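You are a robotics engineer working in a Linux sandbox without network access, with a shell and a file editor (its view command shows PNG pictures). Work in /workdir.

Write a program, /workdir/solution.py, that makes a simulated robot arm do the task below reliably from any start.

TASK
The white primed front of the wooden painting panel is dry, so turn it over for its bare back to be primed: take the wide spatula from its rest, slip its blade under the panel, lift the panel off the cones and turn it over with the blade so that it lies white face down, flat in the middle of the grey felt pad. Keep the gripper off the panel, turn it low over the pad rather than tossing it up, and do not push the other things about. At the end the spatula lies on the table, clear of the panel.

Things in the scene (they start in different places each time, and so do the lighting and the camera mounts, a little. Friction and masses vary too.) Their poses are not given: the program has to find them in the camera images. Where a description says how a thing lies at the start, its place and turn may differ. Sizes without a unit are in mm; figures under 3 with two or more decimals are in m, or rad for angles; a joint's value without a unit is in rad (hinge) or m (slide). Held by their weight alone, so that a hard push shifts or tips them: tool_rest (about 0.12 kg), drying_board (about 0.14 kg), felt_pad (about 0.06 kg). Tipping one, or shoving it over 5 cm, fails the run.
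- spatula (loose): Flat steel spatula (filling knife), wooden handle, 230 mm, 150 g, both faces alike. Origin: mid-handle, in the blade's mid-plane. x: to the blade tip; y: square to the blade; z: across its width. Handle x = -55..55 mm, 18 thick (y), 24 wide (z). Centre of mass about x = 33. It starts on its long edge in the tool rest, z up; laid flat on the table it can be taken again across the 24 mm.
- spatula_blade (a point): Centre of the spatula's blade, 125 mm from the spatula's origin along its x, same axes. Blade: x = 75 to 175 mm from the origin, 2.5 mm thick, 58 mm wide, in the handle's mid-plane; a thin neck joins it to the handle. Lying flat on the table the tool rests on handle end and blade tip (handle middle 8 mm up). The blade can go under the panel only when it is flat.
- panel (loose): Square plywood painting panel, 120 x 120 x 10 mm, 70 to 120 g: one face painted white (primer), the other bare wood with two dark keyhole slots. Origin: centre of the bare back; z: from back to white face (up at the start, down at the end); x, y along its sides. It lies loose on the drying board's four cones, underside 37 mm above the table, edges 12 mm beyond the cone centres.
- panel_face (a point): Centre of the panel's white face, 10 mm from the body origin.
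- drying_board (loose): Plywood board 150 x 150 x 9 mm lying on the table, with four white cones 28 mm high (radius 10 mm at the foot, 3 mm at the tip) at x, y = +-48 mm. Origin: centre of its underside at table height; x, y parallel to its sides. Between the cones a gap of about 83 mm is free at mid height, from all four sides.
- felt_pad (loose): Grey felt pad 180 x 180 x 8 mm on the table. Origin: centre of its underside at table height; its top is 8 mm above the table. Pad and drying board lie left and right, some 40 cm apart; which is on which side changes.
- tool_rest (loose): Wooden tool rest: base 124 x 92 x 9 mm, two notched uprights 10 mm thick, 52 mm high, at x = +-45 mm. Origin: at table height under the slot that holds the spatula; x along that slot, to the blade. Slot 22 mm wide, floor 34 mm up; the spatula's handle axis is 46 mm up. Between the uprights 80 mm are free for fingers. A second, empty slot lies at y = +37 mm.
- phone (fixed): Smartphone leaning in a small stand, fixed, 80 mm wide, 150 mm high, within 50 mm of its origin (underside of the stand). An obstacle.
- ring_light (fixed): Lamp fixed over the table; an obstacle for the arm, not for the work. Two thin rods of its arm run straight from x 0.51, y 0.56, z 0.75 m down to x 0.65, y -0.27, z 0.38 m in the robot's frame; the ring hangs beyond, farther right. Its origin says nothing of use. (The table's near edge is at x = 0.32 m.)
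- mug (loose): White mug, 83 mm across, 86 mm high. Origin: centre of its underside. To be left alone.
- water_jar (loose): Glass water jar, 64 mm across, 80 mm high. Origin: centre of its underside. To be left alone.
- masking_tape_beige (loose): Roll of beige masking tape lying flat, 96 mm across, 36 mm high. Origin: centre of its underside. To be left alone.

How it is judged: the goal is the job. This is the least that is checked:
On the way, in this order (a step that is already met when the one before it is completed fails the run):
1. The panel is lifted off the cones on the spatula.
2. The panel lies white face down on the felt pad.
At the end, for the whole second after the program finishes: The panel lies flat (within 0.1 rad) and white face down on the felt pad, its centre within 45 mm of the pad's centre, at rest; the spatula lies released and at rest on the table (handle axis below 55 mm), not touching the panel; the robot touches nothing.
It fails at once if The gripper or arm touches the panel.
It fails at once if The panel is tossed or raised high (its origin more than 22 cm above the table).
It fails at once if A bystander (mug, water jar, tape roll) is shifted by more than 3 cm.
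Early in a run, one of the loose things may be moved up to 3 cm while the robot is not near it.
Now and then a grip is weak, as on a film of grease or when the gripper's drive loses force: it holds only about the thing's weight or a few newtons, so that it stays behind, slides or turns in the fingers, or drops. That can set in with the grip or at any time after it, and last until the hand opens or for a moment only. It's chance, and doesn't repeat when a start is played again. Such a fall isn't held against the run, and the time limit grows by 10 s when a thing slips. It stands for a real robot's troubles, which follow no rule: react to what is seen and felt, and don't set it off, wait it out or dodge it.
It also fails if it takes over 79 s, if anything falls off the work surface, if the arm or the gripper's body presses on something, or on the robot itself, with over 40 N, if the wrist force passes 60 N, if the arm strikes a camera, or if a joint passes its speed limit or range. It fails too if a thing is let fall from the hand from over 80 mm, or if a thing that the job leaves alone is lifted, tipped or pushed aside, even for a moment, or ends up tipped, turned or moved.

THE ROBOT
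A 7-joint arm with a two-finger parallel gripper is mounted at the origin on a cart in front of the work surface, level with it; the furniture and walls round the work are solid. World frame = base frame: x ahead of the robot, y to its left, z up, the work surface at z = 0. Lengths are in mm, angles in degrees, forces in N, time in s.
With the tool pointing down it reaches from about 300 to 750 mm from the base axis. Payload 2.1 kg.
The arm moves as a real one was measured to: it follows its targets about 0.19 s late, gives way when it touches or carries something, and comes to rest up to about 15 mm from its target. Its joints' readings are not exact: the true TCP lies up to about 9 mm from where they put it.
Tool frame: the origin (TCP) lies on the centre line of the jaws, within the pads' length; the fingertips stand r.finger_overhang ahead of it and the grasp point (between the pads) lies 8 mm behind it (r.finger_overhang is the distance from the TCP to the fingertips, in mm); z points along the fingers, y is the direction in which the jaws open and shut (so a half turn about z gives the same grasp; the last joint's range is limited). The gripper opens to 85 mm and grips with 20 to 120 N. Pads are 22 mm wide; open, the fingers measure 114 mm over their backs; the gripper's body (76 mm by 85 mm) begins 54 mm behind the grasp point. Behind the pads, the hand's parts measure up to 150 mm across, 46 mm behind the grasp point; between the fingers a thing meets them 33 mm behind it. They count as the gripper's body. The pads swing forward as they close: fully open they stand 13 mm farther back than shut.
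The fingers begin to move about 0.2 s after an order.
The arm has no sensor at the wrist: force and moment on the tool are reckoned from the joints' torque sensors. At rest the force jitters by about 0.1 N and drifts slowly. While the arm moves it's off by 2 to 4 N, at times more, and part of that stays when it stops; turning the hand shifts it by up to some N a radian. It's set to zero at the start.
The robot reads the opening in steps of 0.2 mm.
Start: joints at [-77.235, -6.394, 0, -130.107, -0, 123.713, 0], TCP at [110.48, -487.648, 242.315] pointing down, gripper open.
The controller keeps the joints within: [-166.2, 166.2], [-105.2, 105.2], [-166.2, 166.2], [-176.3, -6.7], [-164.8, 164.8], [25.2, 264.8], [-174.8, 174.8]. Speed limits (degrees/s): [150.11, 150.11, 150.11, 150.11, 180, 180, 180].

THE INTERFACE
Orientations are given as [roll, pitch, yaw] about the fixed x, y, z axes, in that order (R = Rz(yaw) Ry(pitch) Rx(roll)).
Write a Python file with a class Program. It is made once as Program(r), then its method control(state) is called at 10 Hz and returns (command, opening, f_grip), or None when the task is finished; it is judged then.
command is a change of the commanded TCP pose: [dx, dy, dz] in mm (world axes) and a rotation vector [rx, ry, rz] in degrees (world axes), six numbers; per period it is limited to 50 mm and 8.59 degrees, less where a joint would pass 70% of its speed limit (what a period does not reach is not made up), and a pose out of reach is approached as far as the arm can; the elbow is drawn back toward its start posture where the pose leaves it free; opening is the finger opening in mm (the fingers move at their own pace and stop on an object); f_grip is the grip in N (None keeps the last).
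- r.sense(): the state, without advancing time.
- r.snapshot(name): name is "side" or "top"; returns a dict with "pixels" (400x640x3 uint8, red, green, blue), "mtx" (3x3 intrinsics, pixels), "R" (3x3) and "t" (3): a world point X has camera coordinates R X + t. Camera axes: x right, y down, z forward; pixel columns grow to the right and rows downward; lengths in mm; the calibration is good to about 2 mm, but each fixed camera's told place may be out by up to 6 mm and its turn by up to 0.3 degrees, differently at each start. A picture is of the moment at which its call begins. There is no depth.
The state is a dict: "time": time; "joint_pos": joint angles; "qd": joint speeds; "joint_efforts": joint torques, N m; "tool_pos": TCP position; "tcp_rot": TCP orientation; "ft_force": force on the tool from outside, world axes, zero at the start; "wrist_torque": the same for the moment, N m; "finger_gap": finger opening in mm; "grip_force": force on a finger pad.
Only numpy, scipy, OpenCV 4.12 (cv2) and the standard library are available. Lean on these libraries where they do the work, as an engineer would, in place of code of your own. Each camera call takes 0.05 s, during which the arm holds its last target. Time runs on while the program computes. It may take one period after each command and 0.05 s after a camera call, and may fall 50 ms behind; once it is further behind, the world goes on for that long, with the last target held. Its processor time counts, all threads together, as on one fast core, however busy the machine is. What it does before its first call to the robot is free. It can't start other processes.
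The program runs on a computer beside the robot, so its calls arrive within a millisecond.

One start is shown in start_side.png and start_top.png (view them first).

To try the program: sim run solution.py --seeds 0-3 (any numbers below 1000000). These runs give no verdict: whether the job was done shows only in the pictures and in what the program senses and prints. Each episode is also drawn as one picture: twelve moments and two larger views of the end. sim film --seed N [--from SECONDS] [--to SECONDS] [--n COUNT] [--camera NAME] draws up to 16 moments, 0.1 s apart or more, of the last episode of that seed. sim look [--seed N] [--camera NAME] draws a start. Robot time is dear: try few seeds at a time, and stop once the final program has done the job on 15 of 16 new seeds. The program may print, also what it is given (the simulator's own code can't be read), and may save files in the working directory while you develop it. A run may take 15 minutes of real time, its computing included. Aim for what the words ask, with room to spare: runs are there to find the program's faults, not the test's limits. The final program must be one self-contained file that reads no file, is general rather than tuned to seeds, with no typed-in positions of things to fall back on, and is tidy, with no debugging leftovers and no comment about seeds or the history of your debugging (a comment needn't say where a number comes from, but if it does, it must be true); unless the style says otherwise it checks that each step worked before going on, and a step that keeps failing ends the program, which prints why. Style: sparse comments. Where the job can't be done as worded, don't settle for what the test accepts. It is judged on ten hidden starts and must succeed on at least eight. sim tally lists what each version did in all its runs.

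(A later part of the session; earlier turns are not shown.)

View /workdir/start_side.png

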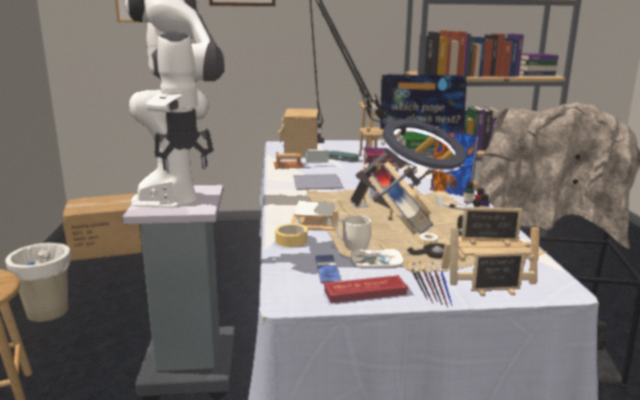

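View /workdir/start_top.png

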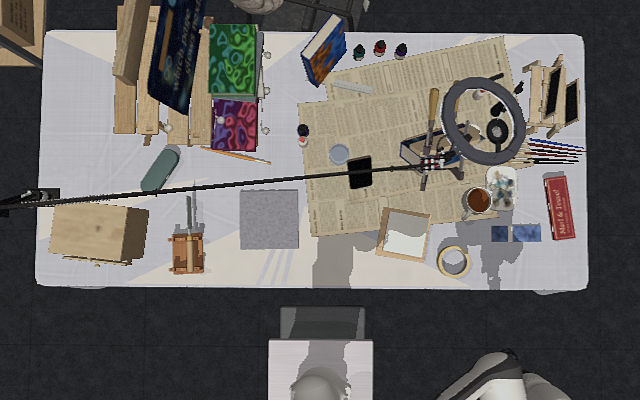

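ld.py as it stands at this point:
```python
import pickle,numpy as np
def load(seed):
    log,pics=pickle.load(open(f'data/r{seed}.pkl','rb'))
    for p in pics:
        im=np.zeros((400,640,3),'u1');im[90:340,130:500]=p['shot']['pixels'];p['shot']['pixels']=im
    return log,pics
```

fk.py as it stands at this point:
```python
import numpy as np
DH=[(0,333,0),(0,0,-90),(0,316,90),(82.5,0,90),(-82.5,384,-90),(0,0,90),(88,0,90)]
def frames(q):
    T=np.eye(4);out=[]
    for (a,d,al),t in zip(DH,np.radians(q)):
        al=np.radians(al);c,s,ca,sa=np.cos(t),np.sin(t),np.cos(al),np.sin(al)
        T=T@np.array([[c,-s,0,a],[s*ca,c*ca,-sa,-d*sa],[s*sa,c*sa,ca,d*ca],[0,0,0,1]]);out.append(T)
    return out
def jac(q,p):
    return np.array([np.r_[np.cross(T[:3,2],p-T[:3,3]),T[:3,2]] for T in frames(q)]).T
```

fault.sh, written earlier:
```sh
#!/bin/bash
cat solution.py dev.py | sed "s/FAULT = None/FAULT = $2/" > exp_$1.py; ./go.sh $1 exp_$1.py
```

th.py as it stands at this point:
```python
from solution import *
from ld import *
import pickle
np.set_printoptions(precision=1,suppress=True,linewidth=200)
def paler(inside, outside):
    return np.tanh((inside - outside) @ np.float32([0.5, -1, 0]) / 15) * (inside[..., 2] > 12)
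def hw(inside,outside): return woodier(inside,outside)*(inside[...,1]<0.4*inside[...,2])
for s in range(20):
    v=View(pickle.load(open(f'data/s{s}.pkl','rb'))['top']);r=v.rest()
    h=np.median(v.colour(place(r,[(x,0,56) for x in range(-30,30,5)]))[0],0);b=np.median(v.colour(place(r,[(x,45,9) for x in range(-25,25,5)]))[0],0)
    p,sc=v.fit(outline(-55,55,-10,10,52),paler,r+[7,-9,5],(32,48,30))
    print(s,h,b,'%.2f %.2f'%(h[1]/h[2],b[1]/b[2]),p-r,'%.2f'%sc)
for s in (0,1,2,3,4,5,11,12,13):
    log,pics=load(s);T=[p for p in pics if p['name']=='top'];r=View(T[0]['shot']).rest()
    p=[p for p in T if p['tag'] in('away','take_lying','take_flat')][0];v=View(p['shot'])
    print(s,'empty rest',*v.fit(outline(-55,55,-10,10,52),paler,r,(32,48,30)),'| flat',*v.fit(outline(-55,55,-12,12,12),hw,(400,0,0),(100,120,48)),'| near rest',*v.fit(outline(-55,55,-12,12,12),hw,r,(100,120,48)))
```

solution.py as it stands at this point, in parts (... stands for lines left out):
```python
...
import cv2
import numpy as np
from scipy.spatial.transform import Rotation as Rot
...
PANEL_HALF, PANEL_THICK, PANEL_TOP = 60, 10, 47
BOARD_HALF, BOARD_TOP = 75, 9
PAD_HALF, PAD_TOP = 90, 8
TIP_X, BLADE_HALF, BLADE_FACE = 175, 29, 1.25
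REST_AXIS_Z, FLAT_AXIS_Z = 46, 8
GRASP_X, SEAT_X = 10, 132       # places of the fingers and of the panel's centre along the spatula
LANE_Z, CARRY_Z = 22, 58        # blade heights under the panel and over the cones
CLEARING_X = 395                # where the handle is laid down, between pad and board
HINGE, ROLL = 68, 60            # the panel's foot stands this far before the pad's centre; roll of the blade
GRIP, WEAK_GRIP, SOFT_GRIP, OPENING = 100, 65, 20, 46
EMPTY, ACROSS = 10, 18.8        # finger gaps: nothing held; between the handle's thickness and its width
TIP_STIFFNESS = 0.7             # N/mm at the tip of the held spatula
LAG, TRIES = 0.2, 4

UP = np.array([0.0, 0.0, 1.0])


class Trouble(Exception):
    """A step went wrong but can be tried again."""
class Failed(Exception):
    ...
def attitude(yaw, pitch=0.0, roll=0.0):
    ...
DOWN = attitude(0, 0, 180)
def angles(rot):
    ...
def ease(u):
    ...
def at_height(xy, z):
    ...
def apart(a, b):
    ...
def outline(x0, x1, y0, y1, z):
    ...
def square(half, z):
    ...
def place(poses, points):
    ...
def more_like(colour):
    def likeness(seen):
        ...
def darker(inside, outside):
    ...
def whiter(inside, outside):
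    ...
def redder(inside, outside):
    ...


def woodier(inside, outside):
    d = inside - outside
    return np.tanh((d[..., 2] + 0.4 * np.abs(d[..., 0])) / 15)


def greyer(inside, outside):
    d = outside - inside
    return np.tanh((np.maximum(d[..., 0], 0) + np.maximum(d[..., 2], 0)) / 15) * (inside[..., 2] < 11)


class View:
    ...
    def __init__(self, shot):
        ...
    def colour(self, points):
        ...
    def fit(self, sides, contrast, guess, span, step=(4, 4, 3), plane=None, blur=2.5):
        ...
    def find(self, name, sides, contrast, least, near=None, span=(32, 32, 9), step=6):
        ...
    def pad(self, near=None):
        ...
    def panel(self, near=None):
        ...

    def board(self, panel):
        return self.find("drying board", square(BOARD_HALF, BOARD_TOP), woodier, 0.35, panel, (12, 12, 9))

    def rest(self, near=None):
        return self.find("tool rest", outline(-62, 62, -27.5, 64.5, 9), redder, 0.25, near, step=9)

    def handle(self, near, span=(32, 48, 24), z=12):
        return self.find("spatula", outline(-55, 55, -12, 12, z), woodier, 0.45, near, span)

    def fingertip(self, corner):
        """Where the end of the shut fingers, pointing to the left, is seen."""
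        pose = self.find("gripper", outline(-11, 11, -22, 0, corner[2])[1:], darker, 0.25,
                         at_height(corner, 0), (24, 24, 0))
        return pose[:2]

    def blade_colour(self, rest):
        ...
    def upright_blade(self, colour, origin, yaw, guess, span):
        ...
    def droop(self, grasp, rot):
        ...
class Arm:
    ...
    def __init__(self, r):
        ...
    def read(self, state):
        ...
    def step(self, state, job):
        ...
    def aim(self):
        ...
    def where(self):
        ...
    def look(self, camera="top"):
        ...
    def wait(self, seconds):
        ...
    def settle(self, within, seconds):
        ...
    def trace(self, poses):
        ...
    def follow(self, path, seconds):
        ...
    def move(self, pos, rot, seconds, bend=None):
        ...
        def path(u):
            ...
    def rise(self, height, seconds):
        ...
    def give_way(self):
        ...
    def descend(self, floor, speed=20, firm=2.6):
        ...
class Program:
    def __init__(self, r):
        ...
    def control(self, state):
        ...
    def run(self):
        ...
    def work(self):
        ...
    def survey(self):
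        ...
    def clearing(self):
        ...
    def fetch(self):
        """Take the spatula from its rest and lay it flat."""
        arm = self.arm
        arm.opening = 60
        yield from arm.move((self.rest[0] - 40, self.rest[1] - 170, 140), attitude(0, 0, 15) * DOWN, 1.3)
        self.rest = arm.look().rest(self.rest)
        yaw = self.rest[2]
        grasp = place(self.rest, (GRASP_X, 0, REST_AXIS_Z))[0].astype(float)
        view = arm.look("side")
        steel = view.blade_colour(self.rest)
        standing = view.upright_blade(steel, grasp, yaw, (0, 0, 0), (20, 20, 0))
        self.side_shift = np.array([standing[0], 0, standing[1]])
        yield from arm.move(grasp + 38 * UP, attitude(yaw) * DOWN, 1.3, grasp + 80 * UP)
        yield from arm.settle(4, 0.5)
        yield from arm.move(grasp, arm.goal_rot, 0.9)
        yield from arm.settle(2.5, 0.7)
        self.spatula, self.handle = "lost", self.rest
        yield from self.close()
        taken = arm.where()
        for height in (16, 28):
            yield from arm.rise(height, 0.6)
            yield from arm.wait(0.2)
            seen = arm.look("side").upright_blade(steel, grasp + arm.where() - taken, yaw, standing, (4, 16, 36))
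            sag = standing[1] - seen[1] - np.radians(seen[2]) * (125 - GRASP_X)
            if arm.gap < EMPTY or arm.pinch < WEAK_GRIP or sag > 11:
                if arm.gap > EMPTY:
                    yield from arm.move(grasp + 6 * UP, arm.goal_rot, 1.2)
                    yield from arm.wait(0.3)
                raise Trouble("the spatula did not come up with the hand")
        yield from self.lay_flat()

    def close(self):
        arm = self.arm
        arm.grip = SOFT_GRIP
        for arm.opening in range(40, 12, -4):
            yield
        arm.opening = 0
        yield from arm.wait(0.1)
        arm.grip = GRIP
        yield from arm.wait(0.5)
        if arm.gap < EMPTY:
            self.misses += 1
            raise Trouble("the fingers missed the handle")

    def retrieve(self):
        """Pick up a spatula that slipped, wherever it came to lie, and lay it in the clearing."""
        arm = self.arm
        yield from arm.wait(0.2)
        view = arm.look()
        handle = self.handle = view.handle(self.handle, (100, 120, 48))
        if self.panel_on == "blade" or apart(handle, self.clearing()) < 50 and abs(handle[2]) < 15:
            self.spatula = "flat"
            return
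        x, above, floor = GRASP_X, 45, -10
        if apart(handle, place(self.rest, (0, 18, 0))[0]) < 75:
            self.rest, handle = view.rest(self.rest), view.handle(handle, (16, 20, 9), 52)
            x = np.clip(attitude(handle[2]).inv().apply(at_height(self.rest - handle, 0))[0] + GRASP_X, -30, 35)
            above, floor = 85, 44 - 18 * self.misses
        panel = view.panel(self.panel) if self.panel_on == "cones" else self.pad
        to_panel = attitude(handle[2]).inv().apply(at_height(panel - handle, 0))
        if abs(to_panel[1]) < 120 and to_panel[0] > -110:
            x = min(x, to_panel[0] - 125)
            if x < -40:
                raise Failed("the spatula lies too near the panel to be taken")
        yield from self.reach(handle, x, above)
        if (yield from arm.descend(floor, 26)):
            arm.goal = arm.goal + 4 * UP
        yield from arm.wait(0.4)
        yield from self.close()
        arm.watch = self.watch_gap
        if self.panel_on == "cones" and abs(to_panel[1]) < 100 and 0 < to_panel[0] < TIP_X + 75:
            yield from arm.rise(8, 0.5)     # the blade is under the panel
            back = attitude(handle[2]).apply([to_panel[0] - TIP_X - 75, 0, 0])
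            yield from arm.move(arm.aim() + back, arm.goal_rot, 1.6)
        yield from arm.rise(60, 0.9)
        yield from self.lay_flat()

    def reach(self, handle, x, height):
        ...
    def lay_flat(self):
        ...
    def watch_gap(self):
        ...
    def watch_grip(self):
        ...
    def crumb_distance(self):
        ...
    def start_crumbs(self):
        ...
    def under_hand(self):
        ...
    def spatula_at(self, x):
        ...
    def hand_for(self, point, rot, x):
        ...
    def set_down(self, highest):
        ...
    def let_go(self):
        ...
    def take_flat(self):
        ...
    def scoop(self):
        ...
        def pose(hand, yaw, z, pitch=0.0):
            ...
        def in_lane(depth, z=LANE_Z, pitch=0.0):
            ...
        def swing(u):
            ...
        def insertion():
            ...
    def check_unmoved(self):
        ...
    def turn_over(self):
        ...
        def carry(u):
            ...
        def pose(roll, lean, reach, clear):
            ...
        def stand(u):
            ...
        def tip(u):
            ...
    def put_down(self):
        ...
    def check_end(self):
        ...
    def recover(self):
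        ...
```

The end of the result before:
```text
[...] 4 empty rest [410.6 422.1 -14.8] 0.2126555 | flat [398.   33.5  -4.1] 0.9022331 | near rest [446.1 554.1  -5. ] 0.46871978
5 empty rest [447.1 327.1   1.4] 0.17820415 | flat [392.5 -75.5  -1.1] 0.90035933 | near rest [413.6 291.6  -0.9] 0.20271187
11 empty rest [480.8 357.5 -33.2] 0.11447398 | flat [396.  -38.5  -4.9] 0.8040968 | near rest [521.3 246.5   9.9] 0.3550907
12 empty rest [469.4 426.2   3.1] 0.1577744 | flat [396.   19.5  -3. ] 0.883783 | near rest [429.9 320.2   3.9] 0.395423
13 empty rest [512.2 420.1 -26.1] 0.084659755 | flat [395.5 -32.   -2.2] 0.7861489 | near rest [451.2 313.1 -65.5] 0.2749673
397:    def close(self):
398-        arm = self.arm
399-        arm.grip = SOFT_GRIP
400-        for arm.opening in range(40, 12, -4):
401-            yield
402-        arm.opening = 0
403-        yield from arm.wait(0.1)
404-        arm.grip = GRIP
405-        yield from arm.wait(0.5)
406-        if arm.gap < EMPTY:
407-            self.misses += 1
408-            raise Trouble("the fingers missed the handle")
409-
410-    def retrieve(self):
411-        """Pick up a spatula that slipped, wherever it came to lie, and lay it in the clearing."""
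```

```bash
cd /workdir; sed -i 's/outline(-55,55,-10,10,52),paler,r+\[7,-9,5\],(32,48,30))/outline(-42,42,-10,10,52)[:2],paler,r+[0,-9,5],(0,56,30),blur=6)/; s/outline(-55,55,-10,10,52),paler,r,(32,48,30))/outline(-42,42,-10,10,52)[:2],paler,r,(0,56,30),blur=6)/' th.py; python3 th.py | cut -c1-100
```

```text
0 [68.4  6.7 22.3] [52.5 13.  26.8] 0.30 0.48 [0.  1.5 0.9] 0.80
1 [71.7  4.8 27.4] [51.2 15.7 28.3] 0.18 0.55 [ 0.   1.5 -0.2] 0.87
2 [70.5  5.  25.1] [58.3 12.3 30. ] 0.20 0.41 [0.  3.5 0.5] 0.73
3 [67.7  4.7 21.7] [52.8 11.8 26.5] 0.22 0.45 [ 0.   0.  -0.2] 0.82
4 [73.  -0.2 22.7] [58.4 12.8 29.2] -0.01 0.44 [0.  1.5 0.5] 0.87
5 [74.4 -3.  23.4] [57.4 14.  30.9] -0.13 0.46 [0.  1.  0.9] 0.89
6 [69.5 -0.6 18.8] [59.8 10.4 24.9] -0.03 0.42 [0.  1.5 0.9] 0.78
7 [69.1  0.6 23.8] [47.1 12.5 26.2] 0.03 0.48 [0.  1.5 0.1] 0.90
8 [73.8 -1.4 24.8] [60.  14.9 31.9] -0.05 0.47 [ 0.   2.  -0.2] 0.92
9 [71.8  2.9 23.6] [54.9 12.5 29.4] 0.12 0.42 [0.  2.  0.1] 0.78
10 [73.2  5.6 23.6] [57.  13.  23.9] 0.24 0.54 [0.  1.  0.1] 0.71
11 [63.4  6.2 22.8] [48.4 11.8 26.5] 0.27 0.44 [ 0.  4. -1.] 0.73
12 [70.9  4.4 22.7] [53.7 12.8 27.3] 0.19 0.47 [0.  1.5 0.5] 0.77
13 [68.2  4.  22.1] [53.4 10.9 22.4] 0.18 0.49 [0.  1.5 0.1] 0.73
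14 [68.3  4.9 24.2] [48.4 12.8 26.4] 0.20 0.49 [0.  2.5 1.2] 0.86
15 [73.3  1.8 20.3] [60.4 11.5 23. ] 0.09 0.50 [ 0.   2.  -0.2] 0.75
16 [72.5  1.7 25.2] [60.7 13.7 30. ] 0.07 0.46 [0.  2.  0.5] 0.88
17 [65.3  5.8 24.2] [46.1 10.8 21.1] 0.24 0.51 [0.  1.5 1.2] 0.72
18 [63.7  3.3 23.6] [49.9 12.3 27.3] 0.14 0.45 [ 0.   1.5 -0.2] 0.83
19 [64.9  5.9 20.8] [54.9 12.  23.9] 0.28 0.50 [0.  2.5 2. ] 0.56
0 empty rest [397.1 412.9 -26. ] 0.068514295 | flat [397.5 -77.    0.8] 0.6574031 | near rest [468.6
1 empty rest [468.  314.7   6.8] 0.231432 | flat [395.5 -60.5  -6.4] 0.85066223 | near rest [559.  2
2 empty rest [429.8 502.4  -5.1] 0.25201613 | flat [397.5  60.    0.8] 0.8188839 | near rest [454.8 
3 empty rest [398.8 431.1   0.8] 0.18083175 | flat [394.  -13.5  -3. ] 0.8515583 | near rest [371.8 
4 empty rest [392.6 423.1 -11.8] 0.188167 | flat [398.   33.5  -4.1] 0.9022331 | near rest [446.1 55
5 empty rest [424.1 336.6  -8. ] 0.076242976 | flat [392.5 -75.5  -1.1] 0.90035933 | near rest [413.
11 empty rest [511.3 341.5 -26.9] 0.12844466 | flat [396.  -38.5  -4.9] 0.8040968 | near rest [521.3
12 empty rest [449.4 429.2   6.1] 0.13182522 | flat [396.   19.5  -3. ] 0.883783 | near rest [429.9 
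13 empty rest [488.2 429.1 -11.9] 0.05232919 | flat [395.5 -32.   -2.2] 0.7861489 | near rest [451.2
```

```bash
cd /workdir; python3 - <<'E'
s=open('solution.py').read()
def rep(a,b):
    global s
    assert s.count(a)==1,a
    s=s.replace(a,b)
def between(a,b,new):
    global s
    i=s.index(a);j=s.index(b,i) if b else len(s)
    s=s[:i]+new+s[j:]
rep('''def greyer(''','''def paler(inside, outside):
    return np.tanh((inside - outside) @ np.float32([0.5, -1, 0]) / 15) * (inside[..., 2] > 12)


def greyer(''')
rep('''    return np.tanh((d[..., 2] + 0.4 * np.abs(d[..., 0])) / 15)
''','''    return np.tanh((d[..., 2] + 0.4 * np.abs(d[..., 0])) / 15) * (inside[..., 1] < 0.4 * inside[..., 2])
''')
between("    def handle(self","    def fingertip",'''    def handle(self, near, span=(32, 48, 24)):
        return self.find("spatula", outline(-55, 55, -12, 12, 12), woodier, 0.52, near, span)

    def handle_on(self, rest):
        """The line of the handle where it crosses the rest; None if it does not."""
        pose, score = self.fit(outline(-42, 42, -10, 10, 57)[:2], paler, rest, (0, 56, 30), blur=6)
        return pose if score > 0.42 else None

''')
rep("                if arm.gap > EMPTY:\n","                if arm.gap > EMPTY and arm.where()[2] - taken[2] > 30:\n")
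between("    def close(self):","        panel = view.panel(self.panel) if",'''    def close(self):
        arm = self.arm
        for _ in range(3):
            arm.grip = SOFT_GRIP
            for arm.opening in range(40, 12, -4):
                yield
            arm.opening = 0
            yield
            arm.grip = GRIP
            yield from arm.wait(0.5)
            if arm.gap < EMPTY:
                self.misses += 1
                raise Trouble("the fingers missed the handle")
            if arm.pinch > WEAK_GRIP:
                return
            print(f"{arm.time:.1f} s: the grip is weak; taking hold again")
            arm.opening = OPENING
            yield from arm.wait(0.4)
        raise Trouble("the grip stays weak")

    def retrieve(self):
        """Pick up a spatula that slipped, wherever it came to lie, and lay it in the clearing."""
        arm = self.arm
        yield from arm.wait(0.2)
        view = arm.look()
        handle = None
        if apart(self.handle, self.rest) < 150:
            self.rest = view.rest(self.rest)
            handle = view.handle_on(self.rest)
        x, above, floor = GRASP_X, 82, 48 - 20 * self.misses
        if handle is None:
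            handle, above, floor = view.handle(self.handle, (100, 120, 48)), 45, -10
        self.handle = handle
        if self.panel_on == "blade" or apart(handle, self.clearing()) < 50 and abs(handle[2]) < 15:
            self.spatula = "flat"
            return
''')
rep("LAG, TRIES = 0.2, 4","LAG, TRIES = 0.2, 5")
open('solution.py','w').write(s)
E
./fault.sh 14 "('lay_flat',0.1,0.3,25,False)";  ./fault.sh 7 "('turn_over',1.8,99,23.9,False)"; ./fault.sh 9 "('turn_over',5.2,99,23.9,False)"
```

```text
seed 14: ran (64.5 s, 0.35 s of it while the program computed)
  peaks (forces smoothed over 0.04 s; joint_speed as a share of its limit): {'wrist_N': 17.16, 'joint_speed': 0.46}
  printed:
      0.0 start redd[416.8 395.8  21. ]0.58 grey[ 469.4 -169.4   12.5]0.92 whit[420.  239.2   2. ]0.74
      0.0 survey dark[390.9  63.    0. ]0.40
      3.1 fetch redd[417.3 395.8  21.4]0.58 <lam[-2. -5.  0.]0.74
    9.2 s: the grip is weak; taking hold again
      10.9 fetch <lam[ -4.  -16.    6.4]0.81 <lam[-3.5 -6.   1.1]0.78
    FAULT at 12.75
    13.4 s: the spatula was dropped
      15.8 retrieve redd[417.3 395.8  21.4]0.58 pale[417.3 395.8  20.6]0.86 whit[420.  239.2   1.6]0.69
      29.6 take_flat grey[ 490.4 -174.9   12.5]0.85 wood[401.6  42.5  -6. ]0.76 whit[420.  239.2   1.6]0.75 wood[419.  236.2   1.6]0.78
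      34.4 scoop 0 0 -6 3 2 -1 0 -1 -1 -1 1 0 DIP0.1 0 0 0 1 1 0 whit[420.  239.2   1.6]0.76 0 whit[420.5 239.2   1.2]0.66 0 1 0 0 1 whit[420.  239.2   1.6]0.60 1 1 1 0 -1 0
      46.8 turn_over 0 -1 -2 1 0 -1 0 2 2 whit[490.  -73.5  -0.7]0.37 3 3 3 3 3 2 1 -1 1 0 0 1 -1 0 -1
    The panel lies bare side up, 4 mm from the middle of the pad.
      62.8 check_end wood[393.7  37.3  -0.1]0.88 grey[ 490.4 -174.9   12.1]0.92 wood[ 493.5 -173.     0.2]0.93
    /workdir/data/run1799226551891748357.pkl
seed 14 drawn, picture: /workdir/pics/film_39_14.png
1 run
seed 7: ran (63.75 s, 0.25 s of it while the program computed)
  peaks (forces smoothed over 0.04 s; joint_speed as a share of its limit): {'wrist_N': 8.35, 'joint_speed': 0.4}
  printed:
      0.0 start redd[471.9 389.1  -3.5]0.63 grey[ 483.8 -264.4   -3. ]0.79 whit[585.  144.8 -11. ]0.67
      0.0 survey dark[397.1 -38.    0. ]0.39
      3.0 fetch redd[471.9 389.1  -3.5]0.63 <lam[-8.5 -3.5  0. ]0.64
      9.1 fetch <lam[-10.   -1.5  -0.8]0.73 <lam[-11.   11.   -4.5]0.54
      17.4 take_flat grey[ 470.2 -271.9   -3. ]0.72 wood[399.4 -52.2  -8.4]0.86 whit[585.5 144.8 -10.6]0.67 wood[582.  144.2  -9.5]0.85
      22.1 scoop 0 0 -1 -1 0 -1 -1 0 1 1 1 -1 DIP0.5 0 0 0 1 1 0 0 whit[585.  144.8 -11.4]0.67 -1 whit[586.  144.8 -11. ]0.61 0 -1 0 0 0 whit[585.  144.8 -12.1]0.56 1 1 1 0 0 0
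    FAULT at 36.85
    37.2 s: the grip went weak
      35.0 turn_over 0 0 0 1 0 -1
      41.4 take_flat grey[ 470.8 -271.4   -3.4]0.74 wood[390.7 -56.    0.4]0.87
      46.0 turn_over 3 3 3 3 3 4 3 2 3 whit[ 479.8 -182.3  -14.6]0.40 3 3 3 3 3 0 3 2 4 2 3 3 2 3 3
    The panel lies bare side up, 16 mm from the middle of the pad.
      62.0 check_end wood[395.8 -57.8  -0.1]0.90 grey[ 470.2 -271.9   -3. ]0.79 wood[ 460.2 -284.4   -5.5]0.91
    /workdir/data/run1799226726194254278.pkl
seed 7 drawn, picture: /workdir/pics/film_40_7.png
1 run
seed 9: ran (67.88 s, 0.18 s of it while the program computed)
  peaks (forces smoothed over 0.04 s; joint_speed as a share of its limit): {'wrist_N': 11.24, 'joint_speed': 0.46}
  printed:
      0.0 start redd[483.8 369.9  11.5]0.63 grey[566.9 171.2   5. ]0.64 whit[ 506.2 -224.2  -13. ]0.78
      0.0 survey dark[401.9 -12.6   0. ]0.59
      2.9 fetch redd[483.8 369.9  11.5]0.62 <lam[-15.   6.   0.]0.66
      8.9 fetch <lam[-17.5  11.   -3.8]0.77 <lam[-18.   21.5  -6. ]0.61
      17.3 take_flat grey[574.4 178.2   5. ]0.72 wood[397.2 -21.6   1.3]0.90 whit[ 506.8 -224.2  -13.4]0.78 wood[ 504.2 -222.2  -12.6]0.76
      22.0 scoop 0 -1 0 -2 -1 -1 0 0 0 -2 -2 -2 DIP0.2 -3 -2 -1 -2 -1 -3 -1 whit[ 506.8 -224.2  -13.4]0.78 0 whit[ 507.2 -224.2  -12.6]0.74 -2 -1 -1 -3 -1 whit[ 506.8 -224.2  -13. ]0.71 -1 -1 -1 -1 -2 -2
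    FAULT at 39.825
    40.1 s: the grip went weak
      34.6 turn_over -2 -2 -1 -1 -1 0 0 -1 0 whit[535.6  83.6 -21.1]0.41 -2 -2 -1 -1 -1 0
      45.5 take_flat grey[574.4 178.2   5. ]0.71 wood[389.2 -29.6  -0. ]0.89
      50.1 turn_over 2 3 3 3 3 3 3 2 2 whit[537.9  89.6 -14. ]0.40 2 1 2 2 2 2 3 2 6 6 5 5 3 1 2
    The panel lies bare side up, 9 mm from the middle of the pad.
      66.1 check_end wood[396.1 -29.6  -0. ]0.90 grey[574.4 178.2   5. ]0.71 wood[573.1 187.  -20. ]0.85
    /workdir/data/run1799226981201468018.pkl
seed 9 drawn, picture: /workdir/pics/film_41_9.png
1 run
```

View /workdir/pics/film_41_9.png

```bash
cd /workdir; sed -n '200,720p' solution.py; awk 'length>120{print FILENAME": "FNR}' solution.py; python3 - <<'E'
from ld import *
from solution import *
from fk import frames
np.set_printoptions(precision=1,suppress=True)
for s in (0,1,2,3,4,5,7,9,11,12,13,14):
    log,pics=load(s);q=np.array([l['joint_pos'] for l in log]);T=[p for p in pics if p['name']=='top']
    v0=View(T[0]['shot']);r=v0.rest();b=v0.board(v0.panel());v=View(T[-1]['shot'])
    r1=v.fit(outline(-62,62,-27.5,64.5,9),redder,r,(32,32,9));b1=v.fit(square(75,9),woodier,b,(32,32,9))
    # distance of wrist housing to the lamp rod
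    A,B=np.array([510,560,750.]),np.array([650,-270,380.]);d=[]
    for qq in q[::2]:
        F=frames(qq)
        for P in (F[3][:3,3],F[4][:3,3],F[6][:3,3]-80*F[6][:3,2],F[6][:3,3]):
            t=np.clip((P-A)@(B-A)/((B-A)@(B-A)),0,1);d.append(np.linalg.norm(A+t*(B-A)-P))
    print(s,'qmin',q.min(0)[[3,4,5,6]],'qmax',q.max(0)[[4,5,6]],'rest',r1[0]-r,'%.1f'%r1[1],'board',b1[0]-b,'%.1f'%b1[1],'rod %.0f'%min(d))
E
```

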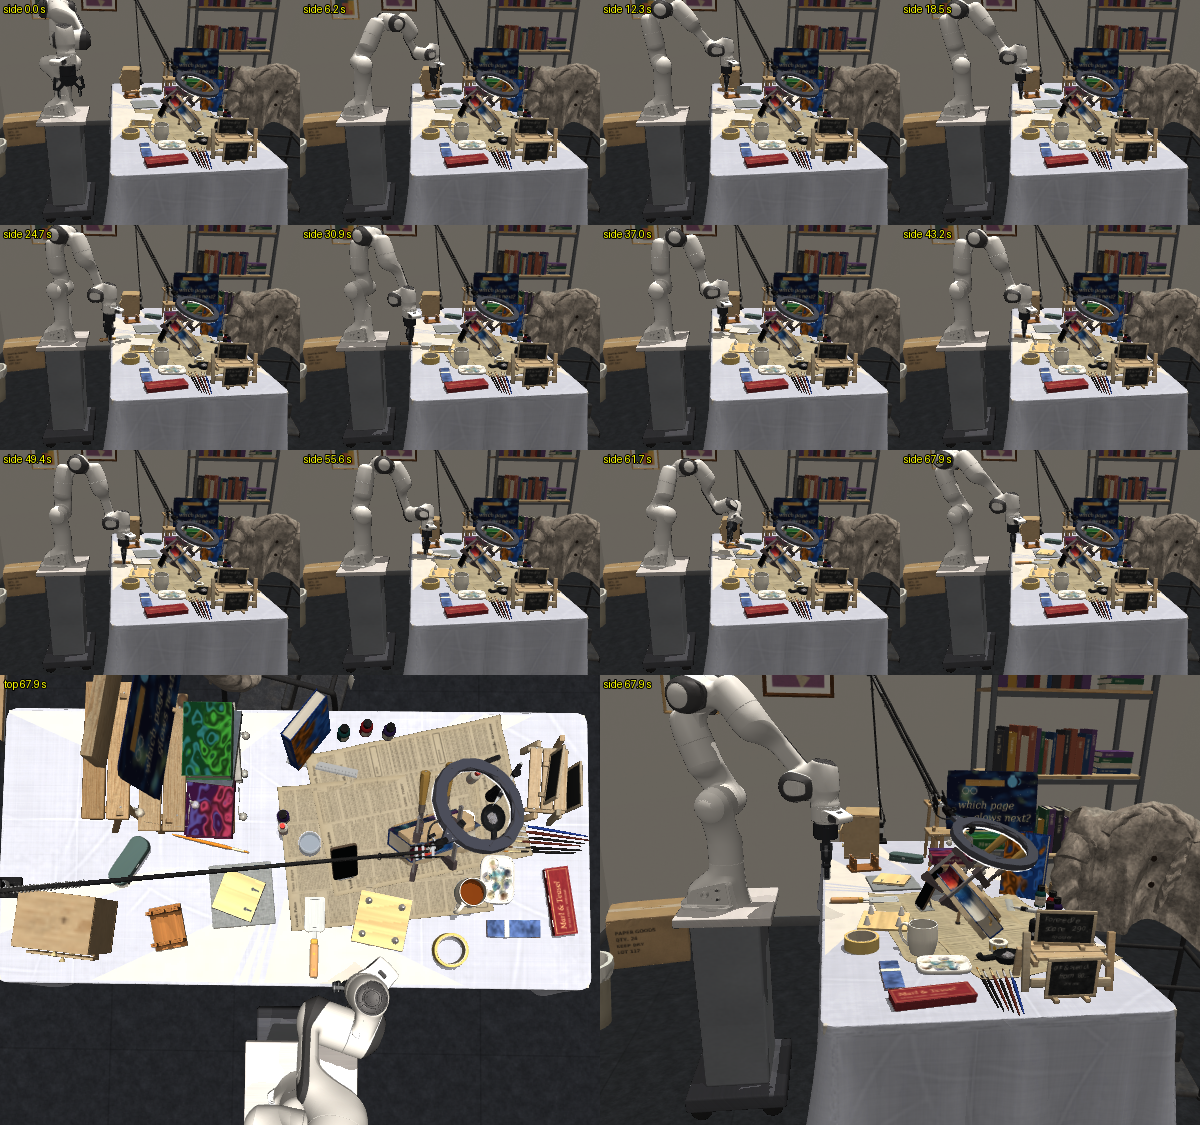

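```text
        across = np.cross(rot.apply([1, 0, 0]), grasp - self.eye)
        across /= np.linalg.norm(across)
        dips = np.arange(-6.0, 32)
        along = (rot * Rot.from_euler("y", dips, degrees=True)).apply([1, 0, 0])
        stations = np.r_[-56:-19:6, 20:41:4]
        shifts = np.arange(-22.5, 23, 1.5)
        lab = self.colour(grasp + along[:, None, None] * stations[:, None] + shifts[:, None, None] * across)
        wood = lab[..., 1] + lab[..., 2]
        bar = (wood[:, 9:-13] + wood[:, 13:-9]) / 2
        score = (np.tanh((bar - wood[:, :-22]) / 25) + np.tanh((bar - wood[:, 22:]) / 25)).mean(-1).max(1) / 2
        return dips[score.argmax()] if score.max() > 0.45 else 0.0


class Arm:
    """Tracks a goal pose; its motions are generators that yield once per control period."""

    def __init__(self, r):
        self.r = r
        self.read(r.sense())
        self.goal, self.goal_rot = self.pos, self.rot
        self.trail = []
        self.error, self.kick = np.zeros(6), np.zeros(6)
        self.offset = np.zeros(3)       # the arm's reading minus the place as seen and felt
        self.opening, self.grip = 0, SOFT_GRIP
        self.watch = None

    def read(self, state):
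        self.time, self.gap, self.pinch = state["time"], state["finger_gap"], state["grip_force"]
        self.pos, self.force = np.array(state["tool_pos"]), np.array(state["ft_force"])
        self.rot = Rot.from_euler("xyz", state["tcp_rot"], degrees=True)

    def step(self, state, job):
        self.read(state)
        self.trail = self.trail[-4:] + [(self.time, self.goal, self.goal_rot)]
        times, goals, rots = zip(*self.trail)
        behind = np.hstack([np.array(goals) - self.pos,
                            (Rot.concatenate(rots) * self.rot.inv()).as_rotvec(degrees=True)])
        last, self.error = self.error, np.array([np.interp(self.time - LAG, times, e) for e in behind.T])
        speed = np.linalg.norm(goals[-1] - goals[0]) / 0.4
        next(job)
        advance = np.r_[self.goal - goals[-1], (self.goal_rot * rots[-1].inv()).as_rotvec(degrees=True)]
        slack = np.repeat([1.0, 0.15], 3) * (speed < 2)     # no wind-up against the joints' friction
        drift = self.error - np.clip(self.error, -slack, slack)
        correction = np.interp(speed, (60, 250), (0.25, 0.06)) * drift + 0.4 * (self.error - last) + self.kick
        self.kick = np.zeros(6)
        return advance + correction, self.opening, self.grip

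    def aim(self):
        return self.goal - self.offset

    def where(self):
        return self.pos - self.offset

    def look(self, camera="top"):
        return View(self.r.snapshot(camera))

    def wait(self, seconds):
        for _ in range(round(seconds * 10)):
            yield

    def settle(self, within, seconds):
        yield from self.wait(0.2)
        for _ in range(round(seconds * 10)):
            if np.linalg.norm(self.goal - self.pos) < within:
                return
            yield

    def trace(self, poses):
        free = self.force
        for pos, rot in poses:
            if self.watch:
                self.watch()
            if np.linalg.norm(self.force - free) > 15 and np.linalg.norm(self.force) > 15:
                self.give_way()
                raise Trouble("the hand ran into something")
            self.goal, self.goal_rot = pos + self.offset, rot
            yield

    def follow(self, path, seconds):
        steps = int(np.ceil(seconds * 10))
        yield from self.trace(path(i / steps) for i in range(1, steps + 1))

    def move(self, pos, rot, seconds, bend=None):
        start, start_rot, end = self.aim(), self.goal_rot, np.array(pos, float)
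        bend = (start + end) / 2 if bend is None else np.array(bend, float)
        turn = (rot * start_rot.inv()).as_rotvec()

        def path(u):
            u = ease(u)
            return (1 - u) ** 2 * start + 2 * u * (1 - u) * bend + u * u * end, Rot.from_rotvec(u * turn) * start_rot
        yield from self.follow(path, seconds)

    def rise(self, height, seconds):
        yield from self.move(self.aim() + height * UP, self.goal_rot, seconds)

    def give_way(self):
        self.goal = self.pos
        self.trail = [(self.time, self.goal, self.goal_rot)]

    def descend(self, floor, speed=20, firm=2.6):
        """Go down until something pushes back, and return that force; 0 if the floor comes first."""
        forces = [self.force[2]] * 2
        while self.where()[2] > floor:
            self.goal = self.goal - speed / 10 * UP
            yield
            forces.append(self.force[2])
            before, push = np.array(forces[-2:]) - np.median(forces[:-2])
            if push > firm + 2.4 or (push > firm and before > firm - 1):
                self.goal = at_height(self.goal, self.pos[2])
                self.trail = [(self.time, self.goal, self.goal_rot)]
                self.kick[2] = 4
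                return push
        return 0.0


class Program:
    def __init__(self, r):
        self.arm = Arm(r)
        self.overhang = r.finger_overhang
        self.panel_on = "cones"
        self.spatula = "in its rest"
        self.handle = None      # about where the spatula was let go or lost
        self.held = None        # the hand's position and attitude on the flat spatula
        self.side_shift = None  # how far things appear shifted in the side camera
        self.crumbs = []        # hand poses that lead back out of a tight place
        self.periods, self.suspect, self.misses = 0, False, 0
        self.job = self.run()

    def control(self, state):
        try:
            return self.arm.step(state, self.job)
        except StopIteration:
            return None

    def run(self):
        try:
            yield from self.survey()
            for _ in range(TRIES):
                try:
                    yield from self.work()
                    return
                except Trouble as why:
                    print(f"{self.arm.time:.1f} s: {why}")
                    yield from self.recover()
            raise Failed(f"still not done after {TRIES} tries")
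        except (Trouble, Failed) as why:
            print(f"Giving up: {why}")

    def work(self):
        if self.spatula == "in its rest":
            yield from self.fetch()
        elif self.spatula == "lost":
            yield from self.retrieve()
        if self.panel_on != "pad":
            yield from self.take_flat()
            if self.panel_on == "cones":
                yield from self.scoop()
            yield from self.turn_over()
            yield from self.put_down()
        yield from self.check_end()

    def survey(self):
        """Find the things, then show the fingers to the camera to tie the arm's readings to it."""
        arm = self.arm
        view = arm.look()
        self.rest, self.pad, self.panel = view.rest(), view.pad(), view.panel()
        self.side = np.sign(self.pad[1] - self.panel[1])
        yield from arm.move((CLEARING_X, self.clearing()[1], 140), attitude(0, 0, 45) * DOWN, 2.4, (420, -400, 240))
        yield from arm.wait(0.3)
        corner = arm.pos + arm.rot.apply([0, -7, self.overhang])
        arm.offset[:2] = corner[:2] - arm.look().fingertip(corner)

    def clearing(self):
        return np.array([CLEARING_X, (self.pad[1] + self.panel[1]) / 2 - 6 * self.side, 0.0])

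    def fetch(self):
        """Take the spatula from its rest and lay it flat."""
        arm = self.arm
        arm.opening = 60
        yield from arm.move((self.rest[0] - 40, self.rest[1] - 170, 140), attitude(0, 0, 15) * DOWN, 1.3)
        self.rest = arm.look().rest(self.rest)
        yaw = self.rest[2]
        grasp = place(self.rest, (GRASP_X, 0, REST_AXIS_Z))[0].astype(float)
        view = arm.look("side")
        steel = view.blade_colour(self.rest)
        standing = view.upright_blade(steel, grasp, yaw, (0, 0, 0), (20, 20, 0))
        self.side_shift = np.array([standing[0], 0, standing[1]])
        yield from arm.move(grasp + 38 * UP, attitude(yaw) * DOWN, 1.3, grasp + 80 * UP)
        yield from arm.settle(4, 0.5)
        yield from arm.move(grasp, arm.goal_rot, 0.9)
        yield from arm.settle(2.5, 0.7)
        self.spatula, self.handle = "lost", self.rest
        yield from self.close()
        taken = arm.where()
        for height in (16, 28):
            yield from arm.rise(height, 0.6)
            yield from arm.wait(0.2)
            seen = arm.look("side").upright_blade(steel, grasp + arm.where() - taken, yaw, standing, (4, 16, 36))
            sag = standing[1] - seen[1] - np.radians(seen[2]) * (125 - GRASP_X)
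            if arm.gap < EMPTY or arm.pinch < WEAK_GRIP or sag > 11:
                if arm.gap > EMPTY and arm.where()[2] - taken[2] > 30:
                    yield from arm.move(grasp + 6 * UP, arm.goal_rot, 1.2)
                    yield from arm.wait(0.3)
                raise Trouble("the spatula did not come up with the hand")
        yield from self.lay_flat()

    def close(self):
        arm = self.arm
        for _ in range(3):
            arm.grip = SOFT_GRIP
            for arm.opening in range(40, 12, -4):
                yield
            arm.opening = 0
            yield
            arm.grip = GRIP
            yield from arm.wait(0.5)
            if arm.gap < EMPTY:
                self.misses += 1
                raise Trouble("the fingers missed the handle")
            if arm.pinch > WEAK_GRIP:
                return
            print(f"{arm.time:.1f} s: the grip is weak; taking hold again")
            arm.opening = OPENING
            yield from arm.wait(0.4)
        raise Trouble("the grip stays weak")

    def retrieve(self):
        """Pick up a spatula that slipped, wherever it came to lie, and lay it in the clearing."""
        arm = self.arm
        yield from arm.wait(0.2)
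        view = arm.look()
        handle = None
        if apart(self.handle, self.rest) < 150:
            self.rest = view.rest(self.rest)
            handle = view.handle_on(self.rest)
        x, above, floor = GRASP_X, 82, 48 - 20 * self.misses
        if handle is None:
            handle, above, floor = view.handle(self.handle, (100, 120, 48)), 45, -10
        self.handle = handle
        if self.panel_on == "blade" or apart(handle, self.clearing()) < 50 and abs(handle[2]) < 15:
            self.spatula = "flat"
            return
        panel = view.panel(self.panel) if self.panel_on == "cones" else self.pad
        to_panel = attitude(handle[2]).inv().apply(at_height(panel - handle, 0))
        if abs(to_panel[1]) < 120 and to_panel[0] > -110:
            x = min(x, to_panel[0] - 125)
            if x < -40:
                raise Failed("the spatula lies too near the panel to be taken")
        yield from self.reach(handle, x, above)
        if (yield from arm.descend(floor, 26)):
            arm.goal = arm.goal + 4 * UP
        yield from arm.wait(0.4)
        yield from self.close()
        arm.watch = self.watch_gap
        if self.panel_on == "cones" and abs(to_panel[1]) < 100 and 0 < to_panel[0] < TIP_X + 75:
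            yield from arm.rise(8, 0.5)     # the blade is under the panel
            back = attitude(handle[2]).apply([to_panel[0] - TIP_X - 75, 0, 0])
            yield from arm.move(arm.aim() + back, arm.goal_rot, 1.6)
        yield from arm.rise(60, 0.9)
        yield from self.lay_flat()

    def reach(self, handle, x, height):
        arm = self.arm
        arm.opening = OPENING
        above = place(handle, (x, 0, height))[0].astype(float)
        yield from arm.move(above, attitude(handle[2]) * DOWN, 1.2 + apart(above, arm.aim()) / 500, at_height(above, 125))
        yield from arm.settle(4, 0.5)

    def lay_flat(self):
        """Carry the spatula to the clearing; an upright one is set down leaning, so that it settles on its face."""
        arm = self.arm
        spot = self.clearing() + (GRASP_X, 0, 0)
        upright = arm.gap < ACROSS
        high = 110 if apart(spot, arm.aim()) < 200 else 150 if self.side > 0 else 185     # room for the blade to sag
        arm.watch = self.watch_gap
        yield from arm.move(spot + (high - 25) * UP, DOWN, 1.9, at_height(arm.aim(), high + 60))
        yield from arm.move(spot + (42 if upright else 28) * UP, attitude(0, 0, -28 * self.side * upright) * DOWN, 1.3)
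        yield from arm.wait(0.3)
        yield from self.set_down(32 if upright else 20)

    def watch_gap(self):
        if self.arm.gap < EMPTY:
            self.spatula, self.handle, self.held = "lost", self.under_hand(), None
            raise Trouble("the spatula was dropped")

    def watch_grip(self):
        self.watch_gap()
        arm = self.arm
        if self.crumbs and self.crumb_distance() > 7:
            self.crumbs.append((arm.aim(), arm.goal_rot))
        self.periods += 1
        if arm.pinch < WEAK_GRIP:
            raise Trouble("the grip went weak")
        if self.periods % 3 and not self.suspect:
            return
        grasp, rot = self.spatula_at(self.held[0][0])
        roll = abs(angles(rot)[0])
        if 22 < roll < 42:      # neither camera sees the handle well
            return
        camera, shift = ("side", self.side_shift) if roll <= 22 else ("top", 0)
        dipped = arm.look(camera).droop(grasp + shift, rot) > 7
        if dipped and self.suspect:
            raise Trouble("the spatula turned in the fingers")
        self.suspect = dipped

    def crumb_distance(self):
        pos, rot = self.crumbs[-1]
        return np.linalg.norm(self.arm.aim() - pos) + 80 * (self.arm.goal_rot * rot.inv()).magnitude()

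    def start_crumbs(self):
        self.crumbs = [(self.arm.aim(), self.arm.goal_rot)]

    def under_hand(self):
        yaw = angles(self.arm.rot)[2]
        return at_height(self.arm.where() - attitude(yaw).apply([GRASP_X, 0, 0]), yaw)

    def spatula_at(self, x):
        """Where the held spatula's axis point x is, and the spatula's attitude."""
        at, turn = self.held
        rot = self.arm.rot * turn.inv()
        return self.arm.where() + rot.apply((x, 0, 0) - at), rot

    def hand_for(self, point, rot, x):
        """The hand pose that puts the spatula's axis point x at point."""
        at, turn = self.held
        return point + rot.apply(at - (x, 0, 0)), rot * turn

    def set_down(self, highest):
        """Lower the spatula to the table and let go. One that hangs askew is eased level on the way."""
        arm = self.arm
        arm.watch = None
        yield from arm.descend(0)
        if arm.where()[2] > highest:
            arm.grip = SOFT_GRIP
            yield from arm.descend(highest - 8, firm=6)
        self.spatula, self.handle, self.held = "flat", self.under_hand(), None
        arm.goal = arm.goal + 3 * UP
        yield from self.let_go()

    def let_go(self):
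        """Open, and draw the hand out of the top camera's way."""
        arm = self.arm
        arm.opening = OPENING
        yield from arm.wait(0.6)
        y = arm.aim()[1] + 110 * (-self.side if self.panel_on == "pad" else self.side)
        if self.spatula == "lost":
            y = arm.aim()[1] - np.copysign(230, arm.aim()[1] - self.clearing()[1])
        aside = np.array([335, y, 130])
        yield from arm.move(aside, DOWN, 1.0 + apart(aside, arm.aim()) / 400, arm.aim() - arm.goal_rot.apply([0, 0, 120]))

    def take_flat(self):
        """Take the flat spatula from above, finding the table's height with the fingertips."""
        arm = self.arm
        yield from arm.wait(0.2)
        self.spatula = "lost"
        view = arm.look()
        self.pad, self.handle = view.pad(self.pad), view.handle(self.handle)
        if self.panel_on == "cones":
            self.panel = view.panel(self.panel)
            self.board = view.board(self.panel)
        yield from self.reach(self.handle, GRASP_X, 28)
        if not (yield from arm.descend(-10)) or arm.where()[2] > 23:
            raise Trouble("the fingers did not reach the table beside the handle")
        if self.panel_on == "cones":
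            arm.offset[2] = arm.pos[2] - (self.overhang - 2.7)      # half open, the pads stand a little back
        arm.goal = arm.goal + 4 * UP
        yield from arm.wait(0.2)
        yield from self.close()
        arm.give_way()
        if arm.gap < ACROSS:
            yield from arm.rise(40, 0.7)
            yield from self.lay_flat()
            raise Trouble("the spatula stood on its edge")
        level = attitude(angles(arm.rot)[2], 0.3)
        at = level.inv().apply(arm.where() - at_height(self.handle, FLAT_AXIS_Z))
        self.held = at * (1, 0, 1), level.inv() * arm.rot
        self.crumbs, self.suspect, arm.watch = [], False, self.watch_grip

    def scoop(self):
        """Swing the blade in low before the board, feel for its height, slip it under the panel and lift."""
        arm = self.arm
        heading = self.board[2]
        ahead = attitude(heading).apply([1, 0, 0])
        centre = at_height(self.board, 0)
        front, deepest = -BOARD_HALF - 9, ahead @ at_height(self.panel - self.board, 0) + TIP_X - SEAT_X
        length = TIP_X - self.held[0][0]

        def pose(hand, yaw, z, pitch=0.0):
            pitch = max(pitch, np.clip((305 - np.hypot(*hand[:2])) / 4.3, 0, 12))    # keeps the wrist off the base
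            return self.hand_for(at_height(hand + attitude(yaw).apply([length, 0, 0]), z), attitude(yaw, pitch), TIP_X)

        def in_lane(depth, z=LANE_Z, pitch=0.0):
            return pose(centre + (depth - length) * ahead, heading, z, pitch)

        def swing(u):
            yaw = start_yaw + (heading - start_yaw) * ease(u) + 34 * self.side * ease(1 - abs(2 * u - 1))
            hand = start + (centre + (front - length) * ahead - start) * ease(u / 0.8)
            return pose(hand, yaw, 24 - 14 * ease((u - 0.6) / 0.4), 7 * ease(u))

        yield from arm.rise(24, 0.7)
        self.start_crumbs()
        start, start_yaw = arm.aim(), angles(arm.goal_rot)[2]
        yield from arm.follow(swing, 2.8)
        yield from arm.wait(0.3)

        push = yield from arm.descend(arm.aim()[2] - 24, speed=14)
        dip = np.degrees((self.spatula_at(TIP_X)[0][2] + min(push, 4.5) / TIP_STIFFNESS - BLADE_FACE) / length)
        if not push or abs(dip) > 3.5:
            raise Trouble("the blade's tip is not where it should be")
        self.held = self.held[0], attitude(0, -dip) * self.held[1]
        yield from arm.move(*in_lane(front), 0.9)

        def insertion():
            depth, checks = front, [front + 24, front + 45]
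            while depth < deepest:
                if checks and depth > checks[0]:
                    checks.pop(0)
                    self.check_unmoved()
                astray = abs(arm.error[2] - np.radians(arm.error[4]) * length)
                creep = np.interp(astray, (2, 4.5), (3, 0.6))
                depth += np.interp(depth, (-PANEL_HALF - 2, -PANEL_HALF + 16, deepest - 25, deepest), (creep, 7, 7, 1.5))
                yield in_lane(min(depth, deepest))
        yield from arm.trace(insertion())
        yield from arm.wait(0.2)
        self.check_unmoved()
        yield from arm.rise(CARRY_Z - LANE_Z, 1.3)
        yield from arm.rise(0, 0.4)

    def check_unmoved(self):
        if apart(self.arm.look().panel(self.panel), self.panel) > 6:
            raise Trouble("the blade pushed the panel")

    def turn_over(self):
        """Carry the panel to the pad, roll it onto its edge and push it past upright."""
        arm, side = self.arm, self.side
        yaw = -side * np.clip((self.pad[0] - 490) / 4, -12, 20)     # come from the middle of the table
        over = attitude(yaw).apply([0, side, 0])
        foot = at_height(self.pad, PAD_TOP) - HINGE * over

        if self.panel_on == "blade":
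            yield from arm.rise(24, 0.9)
        start, start_rot = self.spatula_at(SEAT_X)
        start_yaw, end = angles(start_rot)[2], foot - 30 * over

        def carry(u):
            early = end[0] < start[0]       # keep to the near side, away from the jar and the phone
            x = start[0] + (end[0] - start[0]) * ease(u / 0.5 if early else u / 0.5 - 1)
            y = start[1] + (end[1] - start[1]) * ease(u)
            z = np.interp(abs(y - start[1]), (135, 225), (start[2], 30))
            if abs(y - start[1]) > 12:
                self.panel_on, self.crumbs = "blade", []
            return self.hand_for(np.array([x, y, z]), attitude(start_yaw + (yaw - start_yaw) * ease(u)), SEAT_X)
        yield from arm.follow(carry, 1.2 + apart(start, end) / 220)
        yield from arm.wait(0.2)

        seat, rot = self.spatula_at(SEAT_X)
        seen = arm.look().find("panel on the blade", square(PANEL_HALF, seat[2] + BLADE_FACE + PANEL_THICK), whiter,
                               0.2, at_height(seat, yaw), (32, 24, 15))
        along, across, _ = rot.inv().apply(at_height(seen, seat[2]) - seat)
        overhang = PANEL_HALF + side * across - BLADE_HALF

        def pose(roll, lean, reach, clear):
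            """The blade's lower edge lies against the panel's back, reach from its foot."""
            edge = foot + clear * UP + attitude(yaw, 0, -side * lean).apply([0, -side * reach, -BLADE_FACE])
            rot = attitude(yaw, 0, -side * roll)
            return self.hand_for(edge + rot.apply([0, -side * BLADE_HALF, 0]), rot, SEAT_X + along)

        def stand(u):
            return pose(ROLL * ease(u), ROLL * ease(u), overhang, 14 - 16 * ease(u / 0.4))

        def tip(u):
            lean = ROLL + (110 - ROLL) * ease((u - 0.3) / 0.7)
            if lean > 88:
                arm.watch = None
            return pose(ROLL, lean, overhang + (90 - overhang) * ease(u / 0.55), -2)

        yield from arm.move(*stand(0), 0.8)
        self.start_crumbs()
        yield from arm.follow(stand, 2.5)
        yield from arm.follow(tip, 2.7)
        yield from arm.wait(0.5)
        self.panel_on, self.crumbs = "pad", []

    def put_down(self):
        arm = self.arm
        arm.watch = self.watch_gap
        pos, rot = self.hand_for(self.clearing() + 26 * UP, attitude(0, 2), 0)
        seconds = 0.5 + max(apart(pos, arm.aim()) / 130, (rot * arm.goal_rot.inv()).magnitude() * 1.45)
        yield from arm.move(pos, rot, seconds, at_height(pos, max(arm.aim()[2], pos[2])))
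        yield from arm.wait(0.2)
        yield from self.set_down(20)

    def check_end(self):
        arm = self.arm
        yield from arm.wait(0.4)
        view = arm.look()
        self.spatula = "lost"
        view.handle(self.handle)
        self.pad = view.pad(self.pad)
        panel, score = view.fit(square(PANEL_HALF, PAD_TOP + PANEL_THICK), woodier, self.pad, (64, 64, 45), (5, 5, 5))
        if score < 0.55:
            raise Failed("the panel's bare back is not seen on the pad")
        print(f"The panel lies bare side up, {apart(panel, self.pad):.0f} mm from the middle of the pad.")

    def recover(self):
        """Back out the way the blade came, lay the spatula in the clearing and draw the hand away."""
        arm = self.arm
        arm.watch = self.watch_gap
        try:
            if self.held is not None:
                yield from arm.trace(self.crumbs[::-1])
                yield from self.put_down()
                return
        except Trouble as why:
            print(f"{arm.time:.1f} s: {why}")
            self.spatula, self.handle, self.held = "lost", self.under_hand(), None
        arm.watch = None
        if arm.opening == 0 or arm.aim()[2] < 100:
            yield from self.let_go()
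solution.py: 465
solution.py: 548
solution.py: 620
0 qmin [-167.7  -59.3   96.9  -64. ] qmax [ 57.7 164.6  71.2] rest [0.5 0.5 0. ] 0.6 board [0.5 0.  0. ] 0.7 rod 185
1 qmin [-171.9   -7.8   76.6  -67.7] qmax [ 52.9 166.9  34.8] rest [0. 0. 0.] 0.7 board [0.  0.  0.4] 0.7 rod 152
2 qmin [-171.3  -44.8   92.1  -52.5] qmax [ 57.1 167.1  70.1] rest [0.5 0.5 0.4] 0.6 board [ 0.   0.  -0.4] 0.7 rod 184
3 qmin [-165.3  -48.7   94.6  -67.7] qmax [ 55.7 165.5  70.1] rest [ 0.5 -0.5  1.1] 0.6 board [0. 0. 0.] 0.7 rod 182
4 qmin [-167.4  -10.6   96.9  -71. ] qmax [ 58.5 170.6  64.5] rest [ 0.  -1.  -0.4] 0.7 board [0.  0.5 0.4] 0.8 rod 179
5 qmin [-172.3  -63.5  104.3  -59.4] qmax [ 43.  168.4  78.1] rest [0. 0. 0.] 0.7 board [-0.5 -0.5  0.4] 0.7 rod 159
7 qmin [-166.8  -11.    92.8  -70.1] qmax [ 46.7 165.6  55.2] rest [0.  0.5 0. ] 0.7 board [0.  0.5 0.8] 0.8 rod 120
9 qmin [-172.5  -54.8   82.3  -55.1] qmax [ 46.  168.8  67.9] rest [0. 0. 0.] 0.6 board [0.  0.  1.1] 0.8 rod 135
11 qmin [-166.5   -7.2   99.2  -73.1] qmax [ 50.6 167.3  66.6] rest [-0.5 -0.5 -0.4] 0.6 board [0.5 0.  0. ] 0.9 rod 124
12 qmin [-175.6  -10.6  100.3  -74.4] qmax [ 54.6 169.8  52. ] rest [ 1.  -0.5  0.4] 0.7 board [0. 0. 0.] 0.8 rod 135
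13 qmin [-175.1   -9.3   95.9  -73.4] qmax [ 49.5 169.9  61.1] rest [ 0.   0.5 -0.8] 0.6 board [ 0.  -0.5  0.8] 0.8 rod 146
14 qmin [-175.3  -12.1   96.3  -72.1] qmax [ 55.5 169.   57.1] rest [0.5 0.  0.4] 0.6 board [ 0.5 -0.5  0.8] 0.7 rod 148
```

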